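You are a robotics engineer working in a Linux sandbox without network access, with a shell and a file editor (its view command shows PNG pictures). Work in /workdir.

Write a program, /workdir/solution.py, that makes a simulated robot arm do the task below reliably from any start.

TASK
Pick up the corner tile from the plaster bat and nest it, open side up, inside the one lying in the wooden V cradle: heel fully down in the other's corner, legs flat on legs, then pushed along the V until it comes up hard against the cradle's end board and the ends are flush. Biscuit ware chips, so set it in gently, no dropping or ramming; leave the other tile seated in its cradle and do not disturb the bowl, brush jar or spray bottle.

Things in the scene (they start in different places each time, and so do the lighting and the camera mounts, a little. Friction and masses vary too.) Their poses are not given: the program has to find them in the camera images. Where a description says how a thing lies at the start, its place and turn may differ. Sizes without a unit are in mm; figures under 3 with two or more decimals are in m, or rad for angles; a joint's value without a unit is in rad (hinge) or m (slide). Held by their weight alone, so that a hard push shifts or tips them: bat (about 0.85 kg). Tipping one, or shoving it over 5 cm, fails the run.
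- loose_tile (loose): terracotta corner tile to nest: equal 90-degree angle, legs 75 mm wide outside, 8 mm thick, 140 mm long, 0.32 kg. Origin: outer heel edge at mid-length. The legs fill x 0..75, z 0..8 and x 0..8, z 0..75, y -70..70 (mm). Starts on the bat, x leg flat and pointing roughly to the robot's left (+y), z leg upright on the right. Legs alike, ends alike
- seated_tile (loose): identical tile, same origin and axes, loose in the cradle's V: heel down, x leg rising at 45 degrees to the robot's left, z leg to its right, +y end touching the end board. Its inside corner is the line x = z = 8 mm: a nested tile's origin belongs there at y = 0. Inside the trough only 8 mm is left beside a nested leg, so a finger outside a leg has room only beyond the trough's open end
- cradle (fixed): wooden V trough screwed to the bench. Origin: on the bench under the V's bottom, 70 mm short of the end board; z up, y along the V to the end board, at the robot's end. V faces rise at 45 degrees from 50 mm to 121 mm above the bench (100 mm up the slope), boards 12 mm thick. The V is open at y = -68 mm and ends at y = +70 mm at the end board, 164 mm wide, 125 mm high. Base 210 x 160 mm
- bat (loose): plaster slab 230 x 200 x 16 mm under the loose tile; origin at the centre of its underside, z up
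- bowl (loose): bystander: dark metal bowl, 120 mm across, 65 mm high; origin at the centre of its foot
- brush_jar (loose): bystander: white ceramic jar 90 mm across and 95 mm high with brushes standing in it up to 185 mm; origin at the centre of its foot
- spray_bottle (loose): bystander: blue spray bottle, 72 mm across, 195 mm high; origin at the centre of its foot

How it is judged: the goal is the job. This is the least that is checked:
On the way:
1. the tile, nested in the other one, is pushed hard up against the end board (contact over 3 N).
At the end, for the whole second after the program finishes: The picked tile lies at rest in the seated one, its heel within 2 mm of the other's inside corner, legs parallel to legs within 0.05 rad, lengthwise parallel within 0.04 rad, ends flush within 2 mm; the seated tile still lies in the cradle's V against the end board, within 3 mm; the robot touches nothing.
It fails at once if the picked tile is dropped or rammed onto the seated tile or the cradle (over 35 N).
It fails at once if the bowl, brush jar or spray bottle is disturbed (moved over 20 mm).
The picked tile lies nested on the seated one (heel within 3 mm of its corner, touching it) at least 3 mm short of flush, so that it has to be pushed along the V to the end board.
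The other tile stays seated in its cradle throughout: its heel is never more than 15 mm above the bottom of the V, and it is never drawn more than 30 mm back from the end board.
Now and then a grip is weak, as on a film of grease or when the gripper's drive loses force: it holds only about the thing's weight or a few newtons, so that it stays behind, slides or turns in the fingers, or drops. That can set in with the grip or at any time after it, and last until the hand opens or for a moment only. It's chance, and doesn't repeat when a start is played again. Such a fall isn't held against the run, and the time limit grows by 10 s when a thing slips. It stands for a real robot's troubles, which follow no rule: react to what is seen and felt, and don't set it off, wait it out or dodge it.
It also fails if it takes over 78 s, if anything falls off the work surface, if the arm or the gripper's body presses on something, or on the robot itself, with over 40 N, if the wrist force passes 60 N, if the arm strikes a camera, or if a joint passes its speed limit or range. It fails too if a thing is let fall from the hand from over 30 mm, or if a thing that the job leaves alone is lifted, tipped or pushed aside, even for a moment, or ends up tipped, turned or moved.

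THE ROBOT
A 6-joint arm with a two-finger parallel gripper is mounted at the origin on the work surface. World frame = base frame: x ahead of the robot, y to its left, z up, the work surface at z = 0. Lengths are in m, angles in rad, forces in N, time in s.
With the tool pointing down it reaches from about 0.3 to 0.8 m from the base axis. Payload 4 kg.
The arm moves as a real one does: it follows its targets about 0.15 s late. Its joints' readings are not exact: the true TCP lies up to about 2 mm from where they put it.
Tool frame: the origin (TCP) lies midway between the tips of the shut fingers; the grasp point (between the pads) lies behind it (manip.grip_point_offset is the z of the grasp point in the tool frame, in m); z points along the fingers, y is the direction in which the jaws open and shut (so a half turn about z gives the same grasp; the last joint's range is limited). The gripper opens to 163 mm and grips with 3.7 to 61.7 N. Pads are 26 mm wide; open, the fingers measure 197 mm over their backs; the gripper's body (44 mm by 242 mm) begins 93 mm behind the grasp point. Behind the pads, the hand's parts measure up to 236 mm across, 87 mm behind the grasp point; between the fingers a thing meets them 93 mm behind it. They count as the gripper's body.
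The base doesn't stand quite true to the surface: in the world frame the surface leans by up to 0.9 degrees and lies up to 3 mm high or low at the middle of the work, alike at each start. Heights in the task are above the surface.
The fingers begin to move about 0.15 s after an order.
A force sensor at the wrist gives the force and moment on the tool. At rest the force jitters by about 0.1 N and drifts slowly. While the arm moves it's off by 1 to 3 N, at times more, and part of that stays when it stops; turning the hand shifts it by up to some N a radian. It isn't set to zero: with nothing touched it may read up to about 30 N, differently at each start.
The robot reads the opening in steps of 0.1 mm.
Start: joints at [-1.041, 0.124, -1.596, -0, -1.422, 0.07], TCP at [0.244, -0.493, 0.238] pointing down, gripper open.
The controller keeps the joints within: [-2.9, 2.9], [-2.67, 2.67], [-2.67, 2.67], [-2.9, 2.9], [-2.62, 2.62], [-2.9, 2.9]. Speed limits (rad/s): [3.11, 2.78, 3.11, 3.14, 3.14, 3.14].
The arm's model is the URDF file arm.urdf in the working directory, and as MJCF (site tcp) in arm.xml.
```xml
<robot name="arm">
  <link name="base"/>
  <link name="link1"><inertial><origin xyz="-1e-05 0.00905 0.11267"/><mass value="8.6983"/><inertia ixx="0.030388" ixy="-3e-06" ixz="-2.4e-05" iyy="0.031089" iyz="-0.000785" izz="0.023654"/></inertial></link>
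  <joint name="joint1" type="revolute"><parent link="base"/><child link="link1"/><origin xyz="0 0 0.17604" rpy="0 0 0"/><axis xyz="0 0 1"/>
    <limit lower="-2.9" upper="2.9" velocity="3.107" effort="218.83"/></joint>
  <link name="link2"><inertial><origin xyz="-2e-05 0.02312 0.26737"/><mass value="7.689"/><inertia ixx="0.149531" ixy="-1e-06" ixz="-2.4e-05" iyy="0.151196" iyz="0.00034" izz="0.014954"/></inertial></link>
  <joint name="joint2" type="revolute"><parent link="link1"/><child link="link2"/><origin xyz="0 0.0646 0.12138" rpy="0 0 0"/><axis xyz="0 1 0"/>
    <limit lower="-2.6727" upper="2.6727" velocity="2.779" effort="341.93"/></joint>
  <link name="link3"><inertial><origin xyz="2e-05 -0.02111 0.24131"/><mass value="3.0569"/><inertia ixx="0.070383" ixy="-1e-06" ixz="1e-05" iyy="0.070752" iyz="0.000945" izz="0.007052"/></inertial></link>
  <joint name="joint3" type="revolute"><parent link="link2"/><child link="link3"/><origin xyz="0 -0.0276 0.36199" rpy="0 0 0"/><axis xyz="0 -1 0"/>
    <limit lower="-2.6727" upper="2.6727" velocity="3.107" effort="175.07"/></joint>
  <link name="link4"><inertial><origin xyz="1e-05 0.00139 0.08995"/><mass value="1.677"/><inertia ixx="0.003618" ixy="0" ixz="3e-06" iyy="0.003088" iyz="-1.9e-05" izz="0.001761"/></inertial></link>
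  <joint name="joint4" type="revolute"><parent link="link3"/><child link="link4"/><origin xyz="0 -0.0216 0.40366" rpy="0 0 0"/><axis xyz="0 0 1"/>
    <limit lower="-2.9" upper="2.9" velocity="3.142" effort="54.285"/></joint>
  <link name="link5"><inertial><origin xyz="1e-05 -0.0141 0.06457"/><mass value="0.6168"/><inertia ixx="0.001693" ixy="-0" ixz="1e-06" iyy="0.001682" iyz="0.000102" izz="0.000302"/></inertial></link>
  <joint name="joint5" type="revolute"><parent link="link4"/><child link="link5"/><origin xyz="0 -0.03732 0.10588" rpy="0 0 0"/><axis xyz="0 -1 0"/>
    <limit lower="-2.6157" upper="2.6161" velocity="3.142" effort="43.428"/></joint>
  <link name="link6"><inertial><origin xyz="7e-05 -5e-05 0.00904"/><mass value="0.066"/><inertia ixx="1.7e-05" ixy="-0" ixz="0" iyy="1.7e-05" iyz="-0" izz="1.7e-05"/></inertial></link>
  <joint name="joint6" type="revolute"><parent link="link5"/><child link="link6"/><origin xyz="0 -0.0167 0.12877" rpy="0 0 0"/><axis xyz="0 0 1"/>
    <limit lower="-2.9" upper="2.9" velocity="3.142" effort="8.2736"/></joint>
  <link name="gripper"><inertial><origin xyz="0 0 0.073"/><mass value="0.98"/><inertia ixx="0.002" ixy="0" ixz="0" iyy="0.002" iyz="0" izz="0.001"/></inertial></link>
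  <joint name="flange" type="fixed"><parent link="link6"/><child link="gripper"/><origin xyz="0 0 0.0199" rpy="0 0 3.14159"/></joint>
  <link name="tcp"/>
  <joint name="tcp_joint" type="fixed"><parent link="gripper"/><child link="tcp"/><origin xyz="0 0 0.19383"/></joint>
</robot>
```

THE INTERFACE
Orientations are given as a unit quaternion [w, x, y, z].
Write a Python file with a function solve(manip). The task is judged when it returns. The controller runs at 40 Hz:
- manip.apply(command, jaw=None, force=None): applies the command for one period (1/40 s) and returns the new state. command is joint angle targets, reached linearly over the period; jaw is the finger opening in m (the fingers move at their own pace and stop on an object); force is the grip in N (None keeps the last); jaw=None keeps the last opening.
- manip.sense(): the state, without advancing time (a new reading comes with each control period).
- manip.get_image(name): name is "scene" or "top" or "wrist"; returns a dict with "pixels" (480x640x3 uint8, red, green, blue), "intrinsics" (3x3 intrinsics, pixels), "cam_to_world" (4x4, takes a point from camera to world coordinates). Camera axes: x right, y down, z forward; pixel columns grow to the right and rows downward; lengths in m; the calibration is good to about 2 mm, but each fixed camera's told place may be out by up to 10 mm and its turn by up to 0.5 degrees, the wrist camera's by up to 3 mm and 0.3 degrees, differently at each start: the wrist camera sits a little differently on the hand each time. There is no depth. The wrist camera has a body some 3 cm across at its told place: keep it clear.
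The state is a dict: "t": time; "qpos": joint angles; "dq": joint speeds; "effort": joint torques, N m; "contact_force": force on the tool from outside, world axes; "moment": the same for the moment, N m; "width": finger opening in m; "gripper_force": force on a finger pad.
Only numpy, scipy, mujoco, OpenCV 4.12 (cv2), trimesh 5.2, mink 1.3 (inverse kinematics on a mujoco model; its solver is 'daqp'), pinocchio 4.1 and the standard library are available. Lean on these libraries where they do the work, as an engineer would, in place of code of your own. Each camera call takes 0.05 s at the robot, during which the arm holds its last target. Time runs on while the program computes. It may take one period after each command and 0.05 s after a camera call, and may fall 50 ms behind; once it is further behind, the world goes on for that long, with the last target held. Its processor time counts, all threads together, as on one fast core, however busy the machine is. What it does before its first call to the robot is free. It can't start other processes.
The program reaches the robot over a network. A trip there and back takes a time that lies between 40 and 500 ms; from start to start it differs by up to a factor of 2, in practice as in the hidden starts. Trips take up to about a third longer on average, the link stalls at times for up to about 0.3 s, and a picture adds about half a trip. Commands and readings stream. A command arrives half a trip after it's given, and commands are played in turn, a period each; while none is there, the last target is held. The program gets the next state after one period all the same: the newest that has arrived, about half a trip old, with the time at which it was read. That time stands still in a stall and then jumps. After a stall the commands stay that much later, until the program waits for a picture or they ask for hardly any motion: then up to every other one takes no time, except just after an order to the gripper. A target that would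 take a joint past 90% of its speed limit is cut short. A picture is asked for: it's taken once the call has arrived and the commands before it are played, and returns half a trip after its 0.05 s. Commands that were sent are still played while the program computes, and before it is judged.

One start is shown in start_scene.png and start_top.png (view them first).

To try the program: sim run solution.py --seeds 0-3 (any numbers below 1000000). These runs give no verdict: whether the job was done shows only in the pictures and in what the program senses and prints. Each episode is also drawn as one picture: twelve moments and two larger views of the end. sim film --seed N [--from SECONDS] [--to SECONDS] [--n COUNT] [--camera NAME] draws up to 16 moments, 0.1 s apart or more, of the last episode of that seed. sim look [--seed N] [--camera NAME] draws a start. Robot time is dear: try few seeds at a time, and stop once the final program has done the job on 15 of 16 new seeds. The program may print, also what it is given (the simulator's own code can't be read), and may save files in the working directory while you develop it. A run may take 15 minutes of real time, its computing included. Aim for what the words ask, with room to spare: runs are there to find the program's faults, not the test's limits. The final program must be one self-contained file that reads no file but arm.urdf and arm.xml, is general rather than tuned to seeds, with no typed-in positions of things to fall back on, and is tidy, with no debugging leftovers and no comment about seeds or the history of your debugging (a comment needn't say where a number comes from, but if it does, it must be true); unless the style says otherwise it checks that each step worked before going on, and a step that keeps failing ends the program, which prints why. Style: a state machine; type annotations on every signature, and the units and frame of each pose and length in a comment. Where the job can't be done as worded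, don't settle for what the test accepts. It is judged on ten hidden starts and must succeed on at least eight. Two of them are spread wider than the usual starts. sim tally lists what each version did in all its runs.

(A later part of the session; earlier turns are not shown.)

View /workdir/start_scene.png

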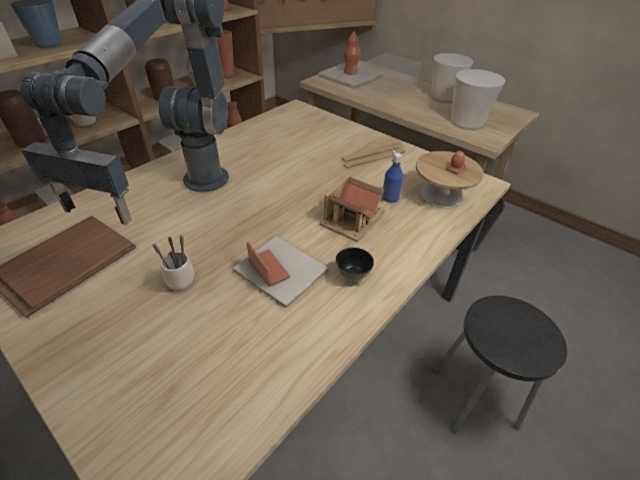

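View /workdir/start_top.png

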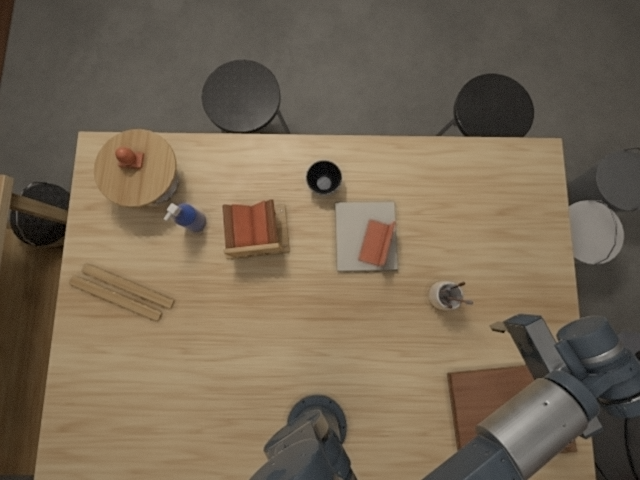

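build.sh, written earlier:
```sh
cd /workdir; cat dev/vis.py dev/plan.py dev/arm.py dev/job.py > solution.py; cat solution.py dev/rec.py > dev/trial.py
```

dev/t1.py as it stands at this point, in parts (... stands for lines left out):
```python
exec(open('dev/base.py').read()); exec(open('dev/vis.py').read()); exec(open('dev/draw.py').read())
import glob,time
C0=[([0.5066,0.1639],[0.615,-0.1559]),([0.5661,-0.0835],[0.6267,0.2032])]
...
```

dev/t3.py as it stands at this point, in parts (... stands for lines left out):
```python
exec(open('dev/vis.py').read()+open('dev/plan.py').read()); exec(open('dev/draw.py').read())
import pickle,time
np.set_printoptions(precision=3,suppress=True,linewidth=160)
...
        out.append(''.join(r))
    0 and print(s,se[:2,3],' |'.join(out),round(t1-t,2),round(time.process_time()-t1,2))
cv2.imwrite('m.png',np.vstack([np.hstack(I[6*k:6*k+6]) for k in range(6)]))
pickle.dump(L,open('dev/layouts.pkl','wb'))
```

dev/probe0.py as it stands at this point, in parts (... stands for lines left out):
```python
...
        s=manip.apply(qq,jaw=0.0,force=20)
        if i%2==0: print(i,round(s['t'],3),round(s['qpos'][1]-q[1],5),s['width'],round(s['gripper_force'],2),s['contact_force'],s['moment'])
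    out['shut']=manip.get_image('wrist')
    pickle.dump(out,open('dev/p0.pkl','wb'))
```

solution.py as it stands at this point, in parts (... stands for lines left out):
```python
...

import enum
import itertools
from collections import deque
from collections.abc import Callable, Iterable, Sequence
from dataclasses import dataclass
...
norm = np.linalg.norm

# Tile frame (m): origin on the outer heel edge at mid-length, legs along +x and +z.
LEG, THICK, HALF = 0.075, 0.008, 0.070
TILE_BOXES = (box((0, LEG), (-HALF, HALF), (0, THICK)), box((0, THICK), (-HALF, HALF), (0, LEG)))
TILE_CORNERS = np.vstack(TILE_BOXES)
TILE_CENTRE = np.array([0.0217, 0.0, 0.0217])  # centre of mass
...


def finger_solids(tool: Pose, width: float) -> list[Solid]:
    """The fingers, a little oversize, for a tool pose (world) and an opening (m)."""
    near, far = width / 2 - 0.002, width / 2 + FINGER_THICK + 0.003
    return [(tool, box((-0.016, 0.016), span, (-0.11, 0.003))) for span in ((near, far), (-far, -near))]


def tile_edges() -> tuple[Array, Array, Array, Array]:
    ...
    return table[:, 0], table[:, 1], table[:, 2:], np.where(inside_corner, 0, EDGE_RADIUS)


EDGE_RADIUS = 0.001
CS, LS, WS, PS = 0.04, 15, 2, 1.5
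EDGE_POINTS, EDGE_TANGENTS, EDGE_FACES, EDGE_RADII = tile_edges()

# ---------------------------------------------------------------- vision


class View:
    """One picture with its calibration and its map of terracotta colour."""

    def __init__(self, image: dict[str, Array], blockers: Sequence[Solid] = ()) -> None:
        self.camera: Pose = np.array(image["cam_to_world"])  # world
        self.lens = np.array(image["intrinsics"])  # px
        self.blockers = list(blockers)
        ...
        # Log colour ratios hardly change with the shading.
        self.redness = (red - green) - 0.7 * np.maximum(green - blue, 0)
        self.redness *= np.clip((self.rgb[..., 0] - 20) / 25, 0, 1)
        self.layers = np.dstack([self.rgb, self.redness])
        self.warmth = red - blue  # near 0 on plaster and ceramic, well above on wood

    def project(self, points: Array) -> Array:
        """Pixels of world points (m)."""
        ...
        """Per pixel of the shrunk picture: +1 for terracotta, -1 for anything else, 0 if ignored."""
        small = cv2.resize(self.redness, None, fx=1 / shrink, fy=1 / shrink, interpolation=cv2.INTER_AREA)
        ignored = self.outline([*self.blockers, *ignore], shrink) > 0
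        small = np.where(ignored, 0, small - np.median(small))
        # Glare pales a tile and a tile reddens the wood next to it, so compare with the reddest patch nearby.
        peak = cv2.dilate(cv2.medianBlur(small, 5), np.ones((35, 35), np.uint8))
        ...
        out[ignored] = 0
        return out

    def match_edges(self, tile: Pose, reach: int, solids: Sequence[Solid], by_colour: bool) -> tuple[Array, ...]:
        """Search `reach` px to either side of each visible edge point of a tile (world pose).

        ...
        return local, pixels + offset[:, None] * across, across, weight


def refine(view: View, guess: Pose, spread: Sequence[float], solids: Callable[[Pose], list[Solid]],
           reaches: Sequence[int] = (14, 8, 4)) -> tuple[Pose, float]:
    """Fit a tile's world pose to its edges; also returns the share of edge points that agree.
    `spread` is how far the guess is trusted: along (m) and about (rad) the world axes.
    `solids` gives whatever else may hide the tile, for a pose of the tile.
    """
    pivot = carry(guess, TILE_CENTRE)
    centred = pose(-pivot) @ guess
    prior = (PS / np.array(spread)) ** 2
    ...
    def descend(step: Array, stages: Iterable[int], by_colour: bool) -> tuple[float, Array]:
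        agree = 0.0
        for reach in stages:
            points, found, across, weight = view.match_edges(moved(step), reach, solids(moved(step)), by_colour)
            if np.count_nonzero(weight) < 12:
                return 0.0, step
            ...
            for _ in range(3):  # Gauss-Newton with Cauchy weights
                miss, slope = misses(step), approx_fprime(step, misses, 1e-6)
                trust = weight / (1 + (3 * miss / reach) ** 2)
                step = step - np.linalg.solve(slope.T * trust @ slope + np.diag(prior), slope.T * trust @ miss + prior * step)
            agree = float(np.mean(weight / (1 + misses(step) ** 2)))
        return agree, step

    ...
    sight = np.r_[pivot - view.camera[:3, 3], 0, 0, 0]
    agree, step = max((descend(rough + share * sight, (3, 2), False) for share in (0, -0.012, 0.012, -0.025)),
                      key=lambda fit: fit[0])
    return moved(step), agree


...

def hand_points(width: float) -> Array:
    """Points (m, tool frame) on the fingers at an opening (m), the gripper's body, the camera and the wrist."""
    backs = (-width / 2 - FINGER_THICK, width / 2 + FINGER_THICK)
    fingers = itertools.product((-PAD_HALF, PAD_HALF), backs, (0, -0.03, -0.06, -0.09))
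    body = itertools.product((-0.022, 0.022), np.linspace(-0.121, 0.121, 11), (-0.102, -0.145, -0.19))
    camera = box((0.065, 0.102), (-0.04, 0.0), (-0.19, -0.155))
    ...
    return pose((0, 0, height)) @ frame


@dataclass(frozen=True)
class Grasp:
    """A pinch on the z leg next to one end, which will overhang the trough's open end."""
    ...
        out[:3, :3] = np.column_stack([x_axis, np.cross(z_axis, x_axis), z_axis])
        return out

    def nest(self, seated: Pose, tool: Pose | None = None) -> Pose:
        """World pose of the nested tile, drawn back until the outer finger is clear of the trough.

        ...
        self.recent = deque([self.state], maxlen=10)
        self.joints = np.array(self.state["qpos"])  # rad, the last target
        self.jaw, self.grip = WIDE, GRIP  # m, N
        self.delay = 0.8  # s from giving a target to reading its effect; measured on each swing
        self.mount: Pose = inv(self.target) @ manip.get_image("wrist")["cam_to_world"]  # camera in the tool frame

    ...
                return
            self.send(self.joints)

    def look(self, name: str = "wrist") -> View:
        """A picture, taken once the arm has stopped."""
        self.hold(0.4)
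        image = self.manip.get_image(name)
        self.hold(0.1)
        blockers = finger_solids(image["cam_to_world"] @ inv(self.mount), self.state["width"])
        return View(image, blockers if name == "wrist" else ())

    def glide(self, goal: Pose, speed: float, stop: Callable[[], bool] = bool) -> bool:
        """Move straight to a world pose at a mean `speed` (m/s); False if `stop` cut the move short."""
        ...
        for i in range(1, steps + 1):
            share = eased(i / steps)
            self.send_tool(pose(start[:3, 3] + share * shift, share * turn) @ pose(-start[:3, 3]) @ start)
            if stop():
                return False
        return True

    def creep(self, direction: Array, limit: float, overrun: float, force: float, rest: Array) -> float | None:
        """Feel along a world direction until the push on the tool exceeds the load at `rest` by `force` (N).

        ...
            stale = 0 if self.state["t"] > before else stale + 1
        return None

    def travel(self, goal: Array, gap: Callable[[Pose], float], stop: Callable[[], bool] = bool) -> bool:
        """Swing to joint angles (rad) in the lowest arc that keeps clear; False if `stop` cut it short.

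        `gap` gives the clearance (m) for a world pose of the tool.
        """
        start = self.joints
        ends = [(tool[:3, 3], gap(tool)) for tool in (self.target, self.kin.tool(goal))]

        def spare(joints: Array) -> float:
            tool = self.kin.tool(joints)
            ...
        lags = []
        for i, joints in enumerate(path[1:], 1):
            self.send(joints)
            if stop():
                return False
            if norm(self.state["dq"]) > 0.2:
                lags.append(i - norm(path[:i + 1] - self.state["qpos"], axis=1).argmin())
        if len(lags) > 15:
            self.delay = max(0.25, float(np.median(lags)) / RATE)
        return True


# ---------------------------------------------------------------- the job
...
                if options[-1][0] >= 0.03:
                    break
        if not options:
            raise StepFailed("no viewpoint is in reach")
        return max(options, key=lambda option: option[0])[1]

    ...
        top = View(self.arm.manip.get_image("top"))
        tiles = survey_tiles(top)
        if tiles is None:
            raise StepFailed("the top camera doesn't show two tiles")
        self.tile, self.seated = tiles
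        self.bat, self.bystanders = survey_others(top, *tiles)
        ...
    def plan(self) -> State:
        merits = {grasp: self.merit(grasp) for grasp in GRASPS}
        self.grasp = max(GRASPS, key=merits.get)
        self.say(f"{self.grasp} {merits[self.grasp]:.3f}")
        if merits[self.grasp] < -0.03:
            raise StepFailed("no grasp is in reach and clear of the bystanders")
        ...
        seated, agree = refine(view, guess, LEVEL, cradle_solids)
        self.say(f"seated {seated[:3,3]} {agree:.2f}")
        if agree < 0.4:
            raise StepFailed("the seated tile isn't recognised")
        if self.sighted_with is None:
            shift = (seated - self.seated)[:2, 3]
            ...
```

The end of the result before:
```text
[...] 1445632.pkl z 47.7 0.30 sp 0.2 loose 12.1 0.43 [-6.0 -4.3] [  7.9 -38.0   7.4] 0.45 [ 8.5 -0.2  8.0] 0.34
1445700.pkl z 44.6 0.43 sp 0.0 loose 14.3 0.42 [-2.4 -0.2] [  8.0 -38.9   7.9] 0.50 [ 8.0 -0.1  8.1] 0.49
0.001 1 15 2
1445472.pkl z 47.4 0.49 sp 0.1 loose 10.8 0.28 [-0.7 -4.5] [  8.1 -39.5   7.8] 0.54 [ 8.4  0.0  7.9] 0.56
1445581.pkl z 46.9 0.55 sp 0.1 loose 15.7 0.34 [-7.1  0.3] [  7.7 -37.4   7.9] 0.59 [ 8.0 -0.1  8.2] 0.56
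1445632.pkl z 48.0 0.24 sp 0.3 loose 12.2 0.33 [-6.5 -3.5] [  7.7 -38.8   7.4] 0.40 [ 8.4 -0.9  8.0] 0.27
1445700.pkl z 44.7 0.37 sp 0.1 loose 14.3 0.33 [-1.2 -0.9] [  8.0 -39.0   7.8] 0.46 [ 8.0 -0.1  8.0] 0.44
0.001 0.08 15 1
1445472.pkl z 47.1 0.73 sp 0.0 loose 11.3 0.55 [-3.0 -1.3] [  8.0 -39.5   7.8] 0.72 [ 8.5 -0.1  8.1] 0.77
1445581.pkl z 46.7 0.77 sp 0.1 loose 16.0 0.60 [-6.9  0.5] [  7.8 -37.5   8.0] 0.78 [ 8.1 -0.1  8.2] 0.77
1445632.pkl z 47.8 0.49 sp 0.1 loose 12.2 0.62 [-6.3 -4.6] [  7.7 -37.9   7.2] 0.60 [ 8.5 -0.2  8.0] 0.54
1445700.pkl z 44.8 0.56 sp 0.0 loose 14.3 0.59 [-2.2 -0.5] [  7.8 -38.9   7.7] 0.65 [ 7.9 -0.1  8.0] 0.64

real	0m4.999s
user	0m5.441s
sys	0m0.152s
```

```bash
cd /workdir; python - <<'E'
s=open('dev/vis.py').read()
s=s.replace("EDGE_RADIUS = 0.001\nCS, LS, WS, PS = 0.04, 15, 2, 1.5\n","").replace("/ CS","/ 0.04").replace("/ LS","/ 15").replace("/ WS","/ 1.5").replace("(PS /","(1.5 /")
s=s.replace("LEG, THICK, HALF = 0.075, 0.008, 0.070\n","LEG, THICK, HALF, EDGE_RADIUS = 0.075, 0.008, 0.070, 0.001\n")
a=s.index("def refine(");b=s.index("    pivot = carry(guess")
s=s[:a]+'''def refine(view: View, guess: Pose, spread: Sequence[float], solids: Sequence[Solid] = (),
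           reaches: Sequence[int] = (14, 8, 4)) -> tuple[float, Pose]:
    """Fit a tile's world pose to its edges; returns the fit's quality (0..1) and the pose.

    `spread` is how far the guess is trusted along (m) and about (rad) the world axes, `solids` is
    whatever else may hide the tile, and `reaches` (px) are the stages of the rough fit by colour.
    """
'''+s[b:]
s=s.replace("solids(moved(step))","solids").replace("    return moved(step), agree","    return agree * view.cover(moved(step), solids), moved(step)")
s=s.replace("""                step = step - np.linalg.solve(slope.T * trust @ slope + np.diag(prior), slope.T * trust @ miss + prior * step)
""","""                gain = slope.T * trust
                step = step - np.linalg.solve(gain @ slope + np.diag(prior), gain @ miss + prior * step)
""")
s=s.replace("    def match_edges(",'''    def cover(self, tile: Pose, solids: Sequence[Solid]) -> float:
        """1 if the visible part of a tile (world pose) is terracotta, falling to 0 if half of it isn't."""
        points = carry(tile, FACE_POINTS)
        pixels = np.int32(self.project(points).round())
        seen = (pixels >= 0).all(1) & (pixels < self.rgb.shape[1::-1]).all(1)
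        seen &= ~self.hidden(points, [*self.blockers, *solids])
        if seen.mean() < 0.15:
            return 0.0
        share = np.mean(self.redness[pixels[seen, 1], pixels[seen, 0]] > 0.1)
        return float(np.clip((share - 0.5) / 0.35, 0, 1))

    def match_edges(''')
s=s.replace("EDGE_RADII = tile_edges()\n","""EDGE_RADII = tile_edges()
FACE_POINTS = np.array([point for y in np.linspace(-0.064, 0.064, 12) for up in np.linspace(0.01, 0.07, 7)
                        for point in ((up, y, THICK / 2), (THICK / 2, y, up))])  # m, tile frame
""")
s=s.replace("""        self.warmth =""","""        self.redness -= np.median(self.redness[::8, ::8])
        self.warmth =""").replace("small - np.median(small))","small)")
s=s.replace("""        self.layers = np.dstack([self.rgb, self.redness])
        self.redness -= np.median(self.redness[::8, ::8])
""","""        self.redness -= np.median(self.redness[::8, ::8])
        self.layers = np.dstack([self.rgb, self.redness])
""")
s=s.replace("""    return [(tool, box((-0.016, 0.016), span, (-0.11, 0.003))) for span in ((near, far), (-far, -near))]
""","""    fingers = [box((-0.016, 0.016), span, (-0.11, 0.003)) for span in ((near, far), (-far, -near))]
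    return [(tool, corners) for corners in (*fingers, box((-0.024, 0.024), (-0.12, 0.12), (-0.12, -0.096)))]
""").replace('"""The fingers, a little oversize,','"""The fingers and their carriages, a little oversize,')
s=s.replace('''def spun(''','''def find_anywhere(view: View, seated: Pose) -> tuple[float, Pose] | None:
    """Quality (0..1) and world pose of a tile that has come to rest any way up, given the seated one (world)."""
    evidence = view.evidence(4, tile_solids(seated))
    count, _, stats, centres = cv2.connectedComponentsWithStats(np.uint8(evidence > 0.5))
    spots = {i: view.at_height(4 * centres[i], 0.05) for i in range(1, count) if stats[i, cv2.CC_STAT_AREA] > 30}
    spots = {i: spot for i, spot in spots.items() if spot[0] > 0.2 and abs(spot[1]) < 0.5}
    if not spots:
        return None
    blob = max(spots, key=lambda i: stats[i, cv2.CC_STAT_AREA])
    over_cradle = gap_to_solids(view.at_height(4 * centres[blob], 0.12)[None], cradle_hull(seated)[:1]) < 0.015
    # The attitudes in which a tile is stable on the flat (on a leg, on an end, heel up), then all others.
    stable = [pose(rotvec=turn) for turn in ((0, 0, 0), (np.pi / 2, 0, 0), (0, 3 * np.pi / 4, 0))]
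    tilted = [pose(rotvec=(0, roll, 0)) @ pose(rotvec=(pitch, 0, 0)) for roll in np.arange(-1, 4) * np.pi / 4
              for pitch in (-0.9, -0.45, 0, 0.45, 0.9)]
    solids = cradle_solids(seated)
    fits = []
    for attitudes, bonus in ((stable, 0.05), (tilted, 0.0)):
        guesses = []
        for attitude in attitudes:
            centre = carry(attitude, TILE_CENTRE)
            height = centre[2] - carry(attitude, TILE_CORNERS)[:, 2].min() + (0.085 if over_cradle else BAT_TOP / 2)
            guess = pose(view.at_height(4 * centres[blob], height) - centre) @ attitude
            guesses += spun(guess, np.arange(0, 2 * np.pi, 0.2 if bonus else 0.35))
        for _, guess in search(view, evidence, guesses, 0.05)[:8]:
            quality, tile = refine(view, guess, FREE, solids, (14, 10, 6, 4))
            fits.append((quality + bonus, tile))
        if max(fit[0] for fit in fits) > 0.55:
            break
    return max(fits, key=lambda fit: fit[0])


def spun(''')
s=s.replace("# ---------------------------------------------------------------- vision\n","""# ---------------------------------------------------------------- vision

# Trust in a guess, along (m) and about (rad) the world axes.
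LEVEL = (0.02, 0.02, 0.01, 0.012, 0.012, 0.1)
FREE = (0.03, 0.03, 0.03, 0.3, 0.3, 0.3)
GRIPPED = (0.005, 0.005, 0.005, 0.015, 0.015, 0.015)
RECOGNISED = 0.25  # least quality of a fit
""")
open('dev/vis.py','w').write(s)

s=open('dev/arm.py').read()
a=s.index("    def creep(");b=s.index("    def travel(")
s=s[:a]+'''    def creep(self, direction: Array, limit: float, overrun: float, force: float, rest: Array) -> bool:
        """Feel along a world direction until the push on the tool stays `force` (N) above the load at `rest`.

        False if nothing is met within `limit` (m). The pace is such that the target runs on by only
        `overrun` (m) before the news of a contact arrives.
        """
        start, asked, stale = self.target, 0.0, 0
        while asked < limit:
            if (rest - self.load(2))[:3] @ direction > force:
                self.hold(self.delay)
                if (rest - self.load(4))[:3] @ direction > force:
                    return True
            if stale < 3:  # wait while the link stalls
                asked += overrun / self.delay / RATE
            before = self.state["t"]
            self.send_tool(pose(asked * direction) @ start)
            stale = 0 if self.state["t"] > before else stale + 1
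        return False

    def move_jaws(self, width: float, speed: float) -> None:
        """Open the jaws to `width` (m) at `speed` (m/s) and see that they got there."""
        now = self.state["width"]
        for self.jaw in np.linspace(now, width, 2 + int(abs(width - now) / speed * RATE)):
            self.send(self.joints)
        if not self.wait_for(lambda: self.state["width"] > width - 0.003, 2.0):
            raise StepFailed("the jaws don't open")

    def wait_for(self, done: Callable[[], bool], seconds: float) -> bool:
        for _ in range(round(seconds * RATE)):
            if done():
                return True
            self.send(self.joints)
        return False

'''+s[b:]
s=s.replace('''    def travel(self, goal: Array, gap: Callable[[Pose], float], stop: Callable[[], bool] = bool) -> bool:
        """Swing to joint angles (rad) in the lowest arc that keeps clear; False if `stop` cut it short.

        `gap` gives the clearance (m) for a world pose of the tool.
        """
        start = self.joints
        ends = [(tool[:3, 3], gap(tool)) for tool in (self.target, self.kin.tool(goal))]
''','''    def travel(self, tool_goal: Pose, gap: Callable[[Pose], float]) -> None:
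        """Swing to a world pose in the lowest arc that keeps clear; `gap` gives a tool pose's clearance (m)."""
        start, goal = self.joints, self.kin.reach(tool_goal)
        if goal is None:
            raise StepFailed("a pose is out of the arm's reach")
        ends = [(tool[:3, 3], gap(tool)) for tool in (self.target, tool_goal)]
''').replace('''            if stop():
                return False
            if norm(self.state["dq"])''','''            if norm(self.state["dq"])''').replace("/ RATE)\n        return True\n","/ RATE)\n").replace("self.delay = 0.8","self.delay = 0.6")
s=s.replace('''    def look(self, name: str = "wrist") -> View:
        """A picture, taken once the arm has stopped."""
        self.hold(0.4)
        image = self.manip.get_image(name)
        self.hold(0.1)
        blockers = finger_solids(image["cam_to_world"] @ inv(self.mount), self.state["width"])
        return View(image, blockers if name == "wrist" else ())
''','''    def look(self) -> View:
        """A picture from the wrist, taken once the arm has stopped."""
        self.hold(0.5)
        image = self.manip.get_image("wrist")
        self.hold(0.1)
        return View(image, finger_solids(image["cam_to_world"] @ inv(self.mount), self.state["width"]))
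''')
s=s.replace('''    def load(''','''    @property
    def pinching(self) -> bool:
        """Whether the opening is about that of a leg."""
        return 0.7 * THICK < self.state["width"] < 2 * THICK

    def load(''')
open('dev/arm.py','w').write(s)

s=open('dev/plan.py').read()
a=s.index("    def nest(self")
s=s[:a].rstrip()+'''


def nest_for(seated: Pose, tool: Pose) -> Pose:
    """World pose of the nested tile, drawn back until the outer finger is clear of the trough.

    `seated` is the seated tile's world pose, `tool` the tool's pose in the frame of the held tile.
    """
    end = np.sign(tool[1, 3])
    edges = carry(tool, list(itertools.product((-PAD_HALF, PAD_HALF), (0,), np.linspace(0, -0.09, 31))))
    beside_board = edges[edges[:, 2] < 0.102 - THICK]
    overhang = HALF - (end * beside_board[:, 1]).min() + 0.007
    return seated @ (SWAP_LEGS if end > 0 else np.eye(4)) @ pose((THICK, end * overhang, THICK))


def pusher_for(tile: Pose, twist: float) -> Pose:
    """World pose of the tool with its shut fingers against the -y end of a nested tile (world pose).

    The fingers lean over the tile, so they meet the inner edges of both legs and their tips stay
    off the seated tile. `twist` (rad) is 0 or a quarter turn about the fingers.
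    """
    across, ahead = (FINGER_THICK, PAD_HALF + 0.001) if twist == 0 else (PAD_HALF, FINGER_THICK)
    contact = tile @ pose(rotvec=(0, np.pi / 4, 0)) @ pose((0, -HALF, np.sqrt(2) * THICK + across), (-0.2, 0, 0))
    return contact @ pose((0, -ahead, -0.009), (0, 0, twist - np.pi / 2)) @ pose(rotvec=(np.pi, 0, 0))
'''
s=s.replace('''@dataclass(frozen=True)''','''def hinged(frame: Pose, point: Sequence[float] | Array, turn: Sequence[float]) -> Pose:
    """A pose turned by a rotation vector (rad) about a point (m), both in its own frame."""
    return frame @ pose(point, turn) @ pose(-np.asarray(point))


@dataclass(frozen=True)''')
s=s.replace("fingers = itertools.product((-PAD_HALF, PAD_HALF), backs, (0, -0.03, -0.06, -0.09))","fingers = itertools.product((-PAD_HALF, PAD_HALF), backs, np.linspace(0, -0.09, 7))").replace("backs = (-width / 2 - FINGER_THICK, width / 2 + FINGER_THICK)","sides = [sign * (width / 2 + depth) for sign in (-1, 1) for depth in (0, FINGER_THICK)]").replace("backs","sides")
open('dev/plan.py','w').write(s)
E
cat > dev/job.py <<'E'


# ---------------------------------------------------------------- the job

HOVER = 0.095  # m above the nest: the carried tile clears the cradle
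TEST_LIFT = 0.025  # m
PAD = np.array([0, 0, -0.012])  # m, tool frame: the middle of the part of the pads that is on the tile
NESTING_GRASPS = [Grasp(end, lean, out) for end in (-1, 1) for lean in (0.0, 0.2, 0.4) for out in (True, False)]
FETCHING_GRASPS = [Grasp(end, lean, out) for end in (-1, 1) for lean in (-1.0, -0.5, 0.0, 0.4) for out in (True, False)]
MAX_SETBACKS = 3  # per state


class State(enum.Enum):
    SURVEY = enum.auto()  # find everything roughly in the top camera
    SIGHT_CRADLE = enum.auto()  # measure the seated tile with the wrist camera
    SIGHT_TILE = enum.auto()  # measure the loose tile with the wrist camera
    PICK = enum.auto()  # pinch it, lift it a little and measure how it is held
    CARRY = enum.auto()  # bring it over the cradle and measure that again
    SET_DOWN = enum.auto()  # lower it and feel for both legs of the seated tile
    RELEASE = enum.auto()
    INSPECT = enum.auto()  # is it nested, and is it flush?
    PUSH = enum.auto()  # slide it against the end board
    LAY_BACK = enum.auto()  # lay a badly held tile flat on the bat
    FIND = enum.auto()  # look for a fallen tile
    DONE = enum.auto()


class Job:
    """The state machine. Each state has a method of its name, which returns the next state."""

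    def __init__(self, manip: Any) -> None:
        self.arm = Arm(manip)
        self.state = State.SURVEY
        self.setbacks: Counter[State] = Counter()
        # World poses, set by the survey and kept up to date.
        self.tile: Pose = np.eye(4)
        self.seated: Pose = np.eye(4)
        self.bat: Pose = np.eye(4)
        self.cradle_view: Pose = np.eye(4)  # of the tool, for every picture of the cradle
        self.bystanders = np.zeros((0, 4))  # rows of x, y, radius, height: m, world
        self.held: Pose = np.eye(4)  # the tile in the tool frame
        self.grasp: Grasp | None = None
        self.pushed = False

    def run(self) -> None:
        try:
            while self.state is not State.DONE:
                self.state = getattr(self, self.state.name.lower())()
        except StepFailed as why:
            self.say(f"giving up: {why}")

    def say(self, text: str) -> None:
        print(f"{self.arm.state['t']:5.1f} s  {self.state.name}: {text}")

    def setback(self, why: str, then: State) -> State:
        """Note that the present state didn't work out, and give up if that keeps happening."""
        self.setbacks[self.state] += 1
        if self.setbacks[self.state] > MAX_SETBACKS:
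            raise StepFailed(f"{why}, again and again")
        self.say(f"{why}; going to {then.name}")
        return then

    # ------------------------------------------------------------ planning

    def gap_for(self, points: Array, solids: Sequence[Solid]) -> Callable[[Pose], float]:
        """Clearance (m), by the tool's world pose, of points (m, tool frame) from cradle, solids and the rest."""
        solids = [*cradle_hull(self.seated), *solids]

        def gap(tool: Pose) -> float:
            world = carry(tool, points)
            return min(gap_to_cylinders(world, self.bystanders), gap_to_solids(world, solids), world[:, 2].min())
        return gap

    def travel_empty(self, tool: Pose, width: float) -> None:
        """Swing to a world pose while the jaws go to `width` (m)."""
        points = np.vstack([hand_points(width), hand_points(self.arm.jaw)])
        self.arm.jaw = width
        self.arm.travel(tool, self.gap_for(points, tile_solids(self.tile)))

    def travel_laden(self, tool: Pose) -> None:
        """Swing to a world pose with the tile."""
        self.arm.travel(tool, self.gap_for(np.vstack([hand_points(THICK), carry(self.held, EDGE_POINTS[::4])]), []))

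    def room(self, points: Array) -> float:
        """Clearance (m) of world points (m) from the bystanders; heights are surer than places."""
        above = np.maximum(points[:, 2] - self.bystanders[:, 3].min(), 0)
        low = self.bystanders[:, 3] == self.bystanders[:, 3].min()
        return min(gap_to_cylinders(points, self.bystanders[~low]),
                   gap_to_cylinders(points + np.outer(above, (0, 0, 1.5)), self.bystanders[low]) + 0.015)

    def vantage(self, attitude: Pose, aim: Array, distance: float) -> Pose:
        """World pose of the tool, in the given attitude, that shows a world point (m) from about `distance` (m)."""
        gap = self.gap_for(hand_points(WIDE), tile_solids(self.tile))
        distance += 0.04 * self.setbacks[self.state]
        options = []
        for further, aside in itertools.product((0.0, 0.04, 0.08, 0.14), (0.0, 0.035, -0.035, 0.07)):
            camera = attitude @ self.arm.mount
            camera[:3, 3] = aim - camera[:3, :3] @ (0, -aside, distance + further)
            tool = camera @ inv(self.arm.mount)
            if self.arm.kin.reach(tool) is not None:
                if gap(tool) > 0.03:
                    return tool
                options.append(tool)
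        if not options:
            raise StepFailed("no viewpoint is in reach")
        return max(options, key=gap)

    def merit(self, tile: Pose, grasp: Grasp, nesting: bool) -> float:
        """Clearance (m) of a grasp on a tile (world pose), less a little for leaning and turning."""
        hand, pick = hand_points(AJAR), tile @ grasp.tool
        tools = [pick, pick @ pose((0, 0, -0.05)), raised(pick, TEST_LIFT)]
        points = np.vstack([carry(tool, hand) for tool in tools])
        solids = [*cradle_solids(self.seated), *tile_solids(self.seated), cradle_hull(self.seated)[1]]
        gap = min(points[:, 2].min() - BAT_TOP, gap_to_solids(points, solids))
        if gap < 0.003 or pick[2, 2] > -0.3:
            return -np.inf
        if nesting:
            nest = nest_for(self.seated, grasp.tool)
            tools += [raised(nest @ grasp.tool, height) for height in (0, HOVER)]
            points = np.vstack([points, carry(tools[-2], hand), carry(tools[-1], hand), carry(nest, EDGE_POINTS)])
        joints = [self.arm.kin.reach(tool) for tool in tools]
        if any(solution is None for solution in joints):
            return -np.inf
        turning = np.abs(joints[-1] - joints[0]).max() + 0.5 * np.abs(joints[0] - self.arm.joints).max()
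        return min(self.room(points), 3 * gap, 0.04) - 0.015 * abs(grasp.lean) - 0.003 * turning

    def choose_grasp(self) -> bool:
        """Set the best grasp, on either leg; False if it only serves to fetch the tile back to the bat."""
        for grasps, nesting, least in ((NESTING_GRASPS, True, -0.015), (FETCHING_GRASPS, False, -0.02)):
            options = [(self.merit(tile, grasp, nesting), tile, grasp)
                       for tile in (self.tile, self.tile @ SWAP_LEGS) for grasp in grasps]
            merit, tile, grasp = max(options, key=lambda option: option[0])
            if merit > least:
                self.tile, self.grasp = tile, grasp
                return nesting
        raise StepFailed("the tile lies where no grasp is in reach and clear of its surroundings")

    def measure_hold(self) -> bool:
        """Update how the tile sits in the hand from a picture; False if it isn't seen there."""
        view = self.arm.look()
        if not self.arm.pinching:
            return False
        tool = view.camera @ inv(self.arm.mount)
        fits = [refine(view, tool @ self.held, GRIPPED, reaches=reaches) for reaches in ((), (14, 8, 4))]
        # A tile that slips can only turn about the pads and slide down between them.
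        down = -tool[2, :3] * (1, 0, 1)
        evidence = view.evidence(4, tile_solids(self.seated))
        slips = [hinged(tool @ pose(slide * down), PAD, (0, turn, 0)) @ self.held
                 for turn in np.arange(-1.6, 1.61, 0.08) for slide in (0, 0.01, 0.02)]
        slips.sort(key=lambda tile: -evidence[view.outline(tile_solids(tile), 4) > 0].sum())
        for guess in slips[:3]:
            quality, tile = refine(view, guess, (0.01,) * 3 + (0.06,) * 3, reaches=(20, 14, 8, 4))
            if abs(carry(inv(tile) @ tool, PAD)[0] - THICK / 2) < 0.006:
                fits.append((quality - 0.08, tile))
        quality, tile = max(fits, key=lambda fit: fit[0])
        if quality > RECOGNISED:
            self.held = inv(tool) @ tile
        self.say(f"DBG hold {[round(f[0], 2) for f in fits]} {(self.grasp.tool @ inv(tool) @ tile)[:3, 3] * 1000} {turn_of(self.grasp.tool @ inv(tool) @ tile)}")
        return quality > RECOGNISED

    def has_slipped(self, turn: float) -> bool:
        """Whether the tile has turned by more than `turn` (rad) from the planned grasp, or slid."""
        slip = inv(self.grasp.tool) @ inv(self.held)
        return norm(turn_of(slip)) > turn or norm(carry(slip, PAD) - PAD) > 0.008

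    def let_go(self) -> None:
        """Ease the grip, open slowly and draw the fingers off the leg."""
        arm = self.arm
        arm.grip = 5.0
        arm.hold(0.3)
        arm.move_jaws(0.022, 0.025)
        arm.grip = GRIP
        arm.glide(arm.target @ pose((0, 0, -0.045)), 0.08)
        arm.glide(raised(arm.target, 0.03), 0.08)

    # ------------------------------------------------------------ states

    def survey(self) -> State:
        top = View(self.arm.manip.get_image("top"))
        tiles = survey_tiles(top)
        if tiles is None:
            return self.setback("the top camera doesn't show two tiles", State.SURVEY)
        self.tile, self.seated = tiles
        self.bat, self.bystanders = survey_others(top, *tiles)
        return State.SIGHT_CRADLE

    def sight_cradle(self) -> State:
        aim = carry(self.seated, TILE_CENTRE + (0, -0.015, 0))
        self.cradle_view = self.vantage(pusher_for(self.seated, 0), aim, 0.3)
        self.travel_empty(self.cradle_view, WIDE)
        view = self.arm.look()
        guess = search(view, view.evidence(4), spun(self.seated, np.arange(-0.2, 0.21, 0.05)), 0.04)[0][1]
        quality, seated = refine(view, guess, LEVEL, cradle_solids(guess))
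        if quality < RECOGNISED:
            return self.setback("the seated tile isn't recognised", State.SIGHT_CRADLE)
        shift = (seated - self.seated)[:2, 3]  # m, world: the top camera's error, much the same all over
        self.bystanders[:, :2] += shift
        self.tile[:2, 3] += shift
        self.bat[:2, 3] += shift
        self.seated = seated
        self.say(f"seated tile at {seated[:3, 3].round(3)} m, fit {quality:.2f}")
        return State.SIGHT_TILE

    def sight_tile(self) -> State:
        self.choose_grasp()
        self.travel_empty(self.vantage(self.tile @ self.grasp.tool, carry(self.tile, TILE_CENTRE), 0.3), WIDE)
        view = self.arm.look()
        evidence = view.evidence(4, tile_solids(self.seated))
        guess = search(view, evidence, spun(self.tile, np.arange(-0.25, 0.26, 0.05)), 0.04)[0][1]
        level = np.abs(guess[2, :3]).max() > 0.9995
        quality, tile = refine(view, guess, LEVEL if level else FREE, cradle_solids(self.seated))
        if quality < RECOGNISED:
            return self.setback("the loose tile isn't where it was thought to be", State.FIND)
        self.tile = tile
        self.say(f"loose tile at {tile[:3, 3].round(3)} m, fit {quality:.2f}")
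        return State.PICK

    def pick(self) -> State:
        arm = self.arm
        nesting = self.choose_grasp()
        self.say(f"{self.grasp}")
        pick = self.tile @ self.grasp.tool
        self.travel_empty(pick @ pose((0, 0, -0.05)), AJAR)
        arm.glide(pick, 0.06)
        arm.settle()
        arm.jaw, arm.grip = 0.0, 15.0
        arm.wait_for(lambda: arm.state["width"] < 1.2 * THICK, 1.5)
        arm.grip = GRIP
        if not (arm.wait_for(lambda: arm.state["gripper_force"] > 0.7 * GRIP, 1.2) and arm.pinching):
            self.let_go()
            return self.setback("the jaws didn't close firmly on the leg", State.SIGHT_TILE)
        arm.glide(raised(pick, TEST_LIFT), 0.05)
        self.held = inv(self.grasp.tool)
        if not self.measure_hold() or self.has_slipped(0.06):
            arm.grip = 8.0  # N: a tile that sits askew gives way when it meets its support
            if arm.pinching:
                arm.glide(pick, 0.03)
            self.let_go()
            return self.setback("the tile didn't come up with the hand", State.SIGHT_TILE)
        return State.CARRY if nesting else State.LAY_BACK

    def carry(self) -> State:
        self.travel_laden(raised(nest_for(self.seated, inv(self.held)) @ inv(self.held), HOVER))
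        seen = self.measure_hold()
        if not self.arm.pinching:
            return self.setback("the tile fell from the hand", State.FIND)
        if not seen or self.has_slipped(0.1):
            return self.setback("the tile slipped in the fingers", State.LAY_BACK)
        return State.SET_DOWN

    def set_down(self) -> State:
        arm = self.arm
        nest = nest_for(self.seated, inv(self.held))
        x_axis, z_axis = nest[:3, 0], nest[:3, 2]
        spare = 0.003 * self.setbacks[self.state]  # m
        near = nest @ pose((0.011 + spare, 0, 0.006 + spare)) @ inv(self.held)
        free = arm.load()

        def trouble() -> bool:
            return not arm.pinching or norm((arm.load(3) - free)[:3]) > 6

        arm.glide(near, 0.055, trouble)
        arm.settle()
        if trouble():
            arm.glide(raised(near, HOVER - 0.01), 0.06)
            return self.setback("the tile slipped or met something on the way down", State.CARRY)
        rest = arm.load()
        felt = arm.creep(-z_axis, 0.014 + spare, 0.0006, 1.8, rest)
        self.say(f"DBG z {(inv(nest) @ arm.kin.tool(arm.state['qpos']) @ self.held)[:3, 3] * 1000} {arm.load(4)-rest} {arm.delay}")
        if felt:
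            # A joint that reverses sticks for a millimetre or two: back well off, then come down just clear.
            touch = pose((arm.position - arm.target[:3, 3]) @ z_axis * z_axis) @ arm.target
            arm.glide(pose(0.0035 * z_axis) @ touch, 0.015)
            arm.glide(pose(0.0009 * z_axis - 0.003 * x_axis) @ touch, 0.008)
            arm.hold(arm.delay / 2)
            felt = arm.creep(-x_axis, 0.016 + spare, 0.0009, 1.8, rest)
            self.say(f"DBG x {(inv(nest) @ arm.kin.tool(arm.state['qpos']) @ self.held)[:3, 3] * 1000} {arm.load(4)-rest}")
        self.say("felt both legs" if felt else "the tile gave way in the fingers")
        self.tile = nest
        return State.RELEASE

    def release(self) -> State:
        self.let_go()
        return State.INSPECT

    def inspect(self) -> State:
        self.travel_empty(self.cradle_view, WIDE)
        view = self.arm.look()
        solids = cradle_solids(self.seated)
        guesses = [self.seated @ pose((THICK, -overhang, THICK)) for overhang in np.arange(0, HALF, 0.004)]
        evidence = view.evidence(2)
        guess = max(guesses, key=lambda tile: evidence[view.outline(
            [*tile_solids(tile), *tile_solids(self.seated)], 2) > 0].sum())
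        quality, tile = refine(view, guess, LEVEL, solids, (8, 4))
        seat = inv(self.seated) @ tile
        lift, overhang = norm(seat[::2, 3][:2] - THICK), -seat[1, 3]  # m
        self.say(f"heel {1000 * lift:.1f} mm from the corner, {1000 * overhang:.1f} mm short of flush, "
                 f"{norm(turn_of(seat)):.3f} rad askew, fit {quality:.2f}")
        if quality < RECOGNISED or lift > 0.004 or norm(turn_of(seat)) > 0.04:
            return self.setback("the tile isn't nested", State.FIND)
        self.tile = self.seated @ pose((THICK, -overhang, THICK))
        if not self.pushed:
            return State.PUSH
        return State.DONE if overhang < 0.0012 else self.setback("the ends aren't flush", State.PUSH)

    def push(self) -> State:
        arm = self.arm
        along = self.seated[:3, 1]
        overhang = -(inv(self.seated) @ self.tile)[1, 3]  # m

        def merit(twist: float) -> float:
            tools = [pose((s * along[0], s * along[1], z)) @ pusher_for(self.tile, twist)
                     for s, z in ((-0.012, 0.07), (-0.012, 0), (overhang / 2, 0), (overhang, 0), (overhang, 0.07))]
            if any(arm.kin.reach(tool) is None for tool in tools):
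                return -np.inf
            return min(self.room(np.vstack([carry(tool, hand_points(0)) for tool in tools])), 0.035) - 0.003 * abs(twist)

        touch = pusher_for(self.tile, max((0, np.pi / 2, -np.pi / 2), key=merit))
        start = pose(-0.012 * along) @ touch
        self.travel_empty(raised(start, 0.07), 0.0)
        arm.wait_for(lambda: arm.state["width"] < 0.003, 1.0)
        arm.glide(start, 0.07)
        arm.settle()
        rest = arm.load()
        arm.glide(pose((overhang - 0.007) * along) @ touch, 0.022, lambda: (rest - arm.load(3))[:3] @ along > 12)
        arm.settle()
        sliding = min((rest - arm.load())[:3] @ along, 6)  # N
        self.pushed = arm.creep(along, 0.016, 0.0012, max(sliding + 7, 9), rest)
        force = (rest - arm.load(4))[:3] @ along
        self.say(f"DBG {(arm.position - touch[:3, 3]) @ along - overhang:.4f}")
        arm.glide(pose(-0.014 * along) @ arm.target, 0.03)
        arm.glide(raised(arm.target, 0.07), 0.1)
        self.tile = pose(overhang * along) @ self.tile
        if not self.pushed:
            return self.setback("the end board wasn't felt", State.INSPECT)
        self.say(f"slid at {sliding:.1f} N, stopped at {force:.1f} N")
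        return State.INSPECT

    def lay_back(self) -> State:
        """Stand the tile on its free end's edge as it would hang, then lower the gripped end in an arc."""
        arm = self.arm
        tool = inv(self.held)  # in the tile frame, like `pad`
        pad = carry(tool, PAD)
        end = np.sign(pad[1])
        hang = np.arctan2(abs(pad[1]), pad[2] - TILE_CENTRE[2])  # rad
        excess = max(0.0, -0.6 - np.arctan2(end * tool[1, 2], -tool[2, 2]))  # rad, left to turn in the fingers

        def path(flat: Pose, share: float) -> Pose:
            tile = hinged(flat, (0, -end * HALF, 0), (end * hang * (1 - share), 0, 0))
            return hinged(tile, pad, (end * excess * share, 0, 0)) @ tool

        def merit(flat: Pose) -> float:
            tools = [raised(path(flat, 0), 0.05), *(path(flat, share) for share in (0, 0.5, 1))]
            joints = [arm.kin.reach(step) for step in tools]
            if any(solution is None for solution in joints) or np.ptp(joints, axis=0).max() > 1.6:
                return -np.inf
            gap = self.gap_for(hand_points(AJAR), [])
            return (min(*map(gap, tools), 0.035) - 0.003 * np.abs(joints[0] - arm.joints).max()
                    + 0.004 * flat[:3, 1] @ self.seated[:3, 1])

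        middle = pose((*(self.bat[:2, 3] - (LEG / 2, 0)), BAT_TOP + 0.004))
        flat = max(spun(middle, np.arange(0, 2 * np.pi, np.pi / 8)), key=merit)
        self.travel_laden(raised(path(flat, 0), 0.05))
        if not arm.pinching:
            return self.setback("the tile fell from the hand", State.FIND)
        arm.glide(path(flat, 0), 0.05)
        arm.grip = 12.0  # N: the tile can turn in the fingers
        for step in range(1, 2 * RATE + 1):
            arm.send_tool(path(flat, eased(step / (2 * RATE))))
        arm.settle()
        arm.creep(np.array([0, 0, -1.0]), 0.008, 0.0015, 2.0, arm.load())
        self.let_go()
        self.tile = raised(flat, -0.004)
        return State.SIGHT_TILE

    def find(self) -> State:
        aim = (self.bat[:3, 3] + self.seated[:3, 3]) / 2  # m, world
        aim[0] += (0.0, 0.08, -0.08, 0.0)[self.setbacks[self.state]]
        self.arm.grip = GRIP
        self.travel_empty(self.vantage(pose(rotvec=(np.pi, 0, 0)), aim, 0.5), WIDE)
        fit = find_anywhere(self.arm.look(), self.seated)
        self.say(f"DBG {fit}")
        if fit is not None and fit[0] > RECOGNISED:
            self.tile = fit[1]
            seats = [inv(self.seated) @ tile for tile in (self.tile, self.tile @ SWAP_LEGS)]
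            if not any(norm(turn_of(seat)) < 0.12 and norm(seat[::2, 3][:2] - THICK) < 0.012 for seat in seats):
                self.say(f"the tile lies at {self.tile[:3, 3].round(3)} m, fit {fit[0]:.2f}")
                return State.SIGHT_TILE
        return self.setback("the tile isn't seen outside the seated one", State.INSPECT)


def solve(manip: Any) -> None:
    Job(manip).run()
E
sed -i 's/^from collections import deque/from collections import Counter, deque/' dev/vis.py; sh dev/build.sh
cat > dev/fake.py <<'E'
# planning-only check over stored layouts
exec(open('solution.py').read())
import pickle,time
np.set_printoptions(precision=3,suppress=True)
L=pickle.load(open('dev/layouts.pkl','rb'));p=pickle.load(open('dev/p0.pkl','rb'))
class M:
    def __init__(s): s.q=np.array([-1.041,.124,-1.596,0,-1.422,.07]);s.t=0;s.w=.163
    def sense(s): return dict(t=s.t,qpos=s.q,dq=s.q*0,width=s.w,contact_force=np.zeros(3),moment=np.zeros(3),gripper_force=50)
    def apply(s,q,jaw,force): s.q=q;s.t+=.025;s.w=jaw;s.path.append(q);return s.sense()
    def get_image(s,n): return p[n]
rng=np.random.default_rng(0)
for s,(lo,se,B,bat) in L.items():
  for wide in (0,1):
    m=M();m.path=[];j=Job(m);lo2,se2=lo,se
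    if wide: se2=spun(pose(np.r_[rng.uniform(-.03,.03,2),0])@se,[rng.uniform(-.2,.2)])[0];lo2=spun(lo,[rng.uniform(-.4,.4)])[0]
    j.tile,j.seated,j.bystanders,j.bat=lo2,se2,B,bat;a=j.arm;t=time.process_time()
    try:
        cv=j.vantage(pusher_for(se2,0),carry(se2,TILE_CENTRE+(0,-.015,0)),.3);j.travel_empty(cv,WIDE)
        j.choose_grasp();j.travel_empty(j.vantage(j.tile@j.grasp.tool,carry(j.tile,TILE_CENTRE),.3),WIDE)
        n=j.choose_grasp();g=j.grasp;me=j.merit(j.tile,g,n);pick=j.tile@g.tool;j.travel_empty(pick@pose((0,0,-.05)),AJAR);a.glide(pick,.06);a.glide(raised(pick,.025),.05)
        j.held=inv(g.tool);N=nest_for(se2,g.tool);j.travel_laden(raised(N@g.tool,HOVER));a.glide(N@g.tool,.06);j.tile=N;j.let_go();j.travel_empty(cv,WIDE)
        oh=abs((inv(se2)@N)[1,3]);j.tile=se2@pose((THICK,-oh,THICK));j.say=lambda x:0;j.push();j.travel_empty(cv,WIDE)
        H=hand_points(.04);gap=min(j.room(carry(a.kin.tool(q),H)) for q in m.path[::3])
        print(s,wide,n,g.end,g.lean,g.camera_out,f'merit {me:.3f} overhang {oh:.3f} minroom {gap:.3f} t {m.t:.0f} cpu {time.process_time()-t:.1f}')
    except StepFailed as e: print(s,wide,'FAIL',e,se2[:2,3],m.t)
E
python dev/fake.py
```

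```text
10 0 True -1 0.0 True merit 0.037 overhang 0.038 minroom 0.051 t 26 cpu 0.2
10 1 True -1 0.0 True merit 0.037 overhang 0.038 minroom 0.067 t 26 cpu 0.2
11 0 True -1 0.0 True merit 0.037 overhang 0.038 minroom 0.042 t 28 cpu 0.2
11 1 True -1 0.0 True merit 0.032 overhang 0.038 minroom 0.037 t 28 cpu 0.2
12 0 True -1 0.0 True merit 0.036 overhang 0.038 minroom 0.049 t 26 cpu 0.2
12 1 True -1 0.0 True merit 0.035 overhang 0.038 minroom 0.046 t 26 cpu 0.2
13 0 True -1 0.0 True merit 0.036 overhang 0.038 minroom 0.058 t 26 cpu 0.2
13 1 True -1 0.0 True merit 0.036 overhang 0.038 minroom 0.056 t 26 cpu 0.2
14 0 True -1 0.0 True merit 0.035 overhang 0.038 minroom 0.051 t 25 cpu 0.2
14 1 True -1 0.0 True merit 0.035 overhang 0.038 minroom 0.053 t 25 cpu 0.2
15 0 FAIL a pose is out of the arm's reach [0.556 0.159] 5.47500000000001
15 1 True -1 0.0 True merit -0.011 overhang 0.038 minroom -0.008 t 28 cpu 0.2
16 0 True -1 0.0 True merit 0.036 overhang 0.038 minroom 0.051 t 26 cpu 0.2
16 1 True 1 0.0 False merit 0.031 overhang 0.038 minroom 0.028 t 26 cpu 0.2
17 0 True -1 0.0 True merit 0.037 overhang 0.038 minroom 0.065 t 26 cpu 0.2
17 1 True -1 0.0 True merit 0.037 overhang 0.038 minroom 0.052 t 26 cpu 0.2
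18 0 True -1 0.0 True merit 0.032 overhang 0.038 minroom 0.037 t 25 cpu 0.2
18 1 True -1 0.0 True merit 0.035 overhang 0.038 minroom 0.031 t 26 cpu 0.2
19 0 True -1 0.0 True merit 0.037 overhang 0.038 minroom 0.055 t 25 cpu 0.2
19 1 True -1 0.0 True merit 0.037 overhang 0.038 minroom 0.063 t 25 cpu 0.2
20 0 True -1 0.0 True merit 0.037 overhang 0.038 minroom 0.058 t 25 cpu 0.2
20 1 True -1 0.0 True merit 0.037 overhang 0.038 minroom 0.057 t 25 cpu 0.2
21 0 True -1 0.0 True merit 0.037 overhang 0.038 minroom 0.039 t 27 cpu 0.2
21 1 True -1 0.0 True merit 0.037 overhang 0.038 minroom 0.040 t 27 cpu 0.2
22 0 True -1 0.2 True merit 0.032 overhang 0.045 minroom 0.069 t 26 cpu 0.2
22 1 True 1 0.0 True merit 0.033 overhang 0.038 minroom 0.066 t 26 cpu 0.2
23 0 True -1 0.0 True merit 0.037 overhang 0.038 minroom 0.039 t 28 cpu 0.2
23 1 True -1 0.0 True merit 0.037 overhang 0.038 minroom 0.039 t 28 cpu 0.2
24 0 True -1 0.0 True merit 0.035 overhang 0.038 minroom 0.048 t 25 cpu 0.2
24 1 True 1 0.0 True merit 0.034 overhang 0.038 minroom 0.048 t 25 cpu 0.2
25 0 True -1 0.0 False merit 0.037 overhang 0.038 minroom 0.050 t 27 cpu 0.2
25 1 True -1 0.0 False merit 0.037 overhang 0.038 minroom 0.048 t 27 cpu 0.2
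26 0 True -1 0.0 True merit 0.016 overhang 0.038 minroom 0.019 t 26 cpu 0.2
26 1 True -1 0.0 True merit 0.027 overhang 0.038 minroom 0.032 t 26 cpu 0.2
27 0 True -1 0.4 True merit 0.029 overhang 0.053 minroom 0.066 t 26 cpu 0.2
27 1 True -1 0.4 True merit 0.029 overhang 0.053 minroom 0.066 t 27 cpu 0.2
28 0 True -1 0.0 True merit 0.037 overhang 0.038 minroom 0.039 t 26 cpu 0.2
28 1 True -1 0.0 True merit 0.037 overhang 0.038 minroom 0.037 t 25 cpu 0.2
29 0 True -1 0.4 True merit 0.004 overhang 0.053 minroom 0.013 t 27 cpu 0.2
29 1 True 1 0.4 False merit 0.010 overhang 0.053 minroom 0.019 t 29 cpu 0.3
30 0 True -1 0.0 True merit 0.037 overhang 0.038 minroom 0.068 t 26 cpu 0.2
30 1 True -1 0.0 True merit 0.037 overhang 0.038 minroom 0.068 t 26 cpu 0.2
31 0 True -1 0.4 True merit 0.029 overhang 0.053 minroom 0.052 t 26 cpu 0.2
31 1 True -1 0.4 True merit 0.029 overhang 0.053 minroom 0.050 t 26 cpu 0.2
32 0 True -1 0.0 True merit 0.036 overhang 0.038 minroom 0.055 t 25 cpu 0.2
32 1 True -1 0.0 True merit 0.036 overhang 0.038 minroom 0.056 t 25 cpu 0.2
33 0 True -1 0.0 True merit 0.037 overhang 0.038 minroom 0.048 t 25 cpu 0.2
33 1 True -1 0.2 True merit 0.034 overhang 0.045 minroom 0.049 t 25 cpu 0.2
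34 0 True -1 0.0 True merit 0.018 overhang 0.038 minroom -0.014 t 26 cpu 0.2
34 1 True -1 0.0 True merit 0.037 overhang 0.038 minroom 0.004 t 26 cpu 0.2
35 0 True 1 0.0 True merit 0.032 overhang 0.038 minroom 0.054 t 25 cpu 0.2
35 1 True 1 0.0 True merit 0.031 overhang 0.038 minroom 0.057 t 26 cpu 0.2
36 0 True -1 0.0 True merit 0.037 overhang 0.038 minroom 0.044 t 26 cpu 0.2
36 1 True -1 0.0 True merit 0.037 overhang 0.038 minroom 0.046 t 26 cpu 0.2
37 0 True 1 0.0 True merit 0.033 overhang 0.038 minroom 0.063 t 25 cpu 0.2
37 1 True 1 0.0 True merit 0.035 overhang 0.038 minroom 0.058 t 25 cpu 0.2
38 0 True -1 0.0 True merit 0.037 overhang 0.038 minroom 0.039 t 26 cpu 0.2
38 1 True -1 0.0 True merit 0.037 overhang 0.038 minroom 0.057 t 26 cpu 0.2
39 0 True -1 0.0 True merit 0.036 overhang 0.038 minroom 0.050 t 25 cpu 0.2
39 1 True 1 0.0 True merit 0.033 overhang 0.038 minroom 0.044 t 26 cpu 0.2
40 0 True -1 0.0 True merit 0.036 overhang 0.038 minroom 0.056 t 25 cpu 0.2
40 1 True -1 0.0 True merit 0.036 overhang 0.038 minroom 0.055 t 25 cpu 0.2
41 0 True -1 0.0 True merit 0.037 overhang 0.038 minroom 0.028 t 26 cpu 0.2
41 1 True -1 0.0 True merit 0.037 overhang 0.038 minroom 0.046 t 27 cpu 0.2
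42 0 True -1 0.0 True merit 0.037 overhang 0.038 minroom 0.041 t 27 cpu 0.2
42 1 True -1 0.0 True merit 0.037 overhang 0.038 minroom 0.052 t 27 cpu 0.2
43 0 True -1 0.0 True merit 0.038 overhang 0.038 minroom 0.053 t 25 cpu 0.2
43 1 True -1 0.0 True merit 0.037 overhang 0.038 minroom 0.053 t 25 cpu 0.2
44 0 True -1 0.0 True merit 0.037 overhang 0.038 minroom 0.039 t 26 cpu 0.2
44 1 True -1 0.0 True merit 0.038 overhang 0.038 minroom 0.054 t 26 cpu 0.2
45 0 True -1 0.0 True merit 0.037 overhang 0.038 minroom 0.056 t 26 cpu 0.2
45 1 True -1 0.2 True merit 0.033 overhang 0.045 minroom 0.050 t 26 cpu 0.2
```

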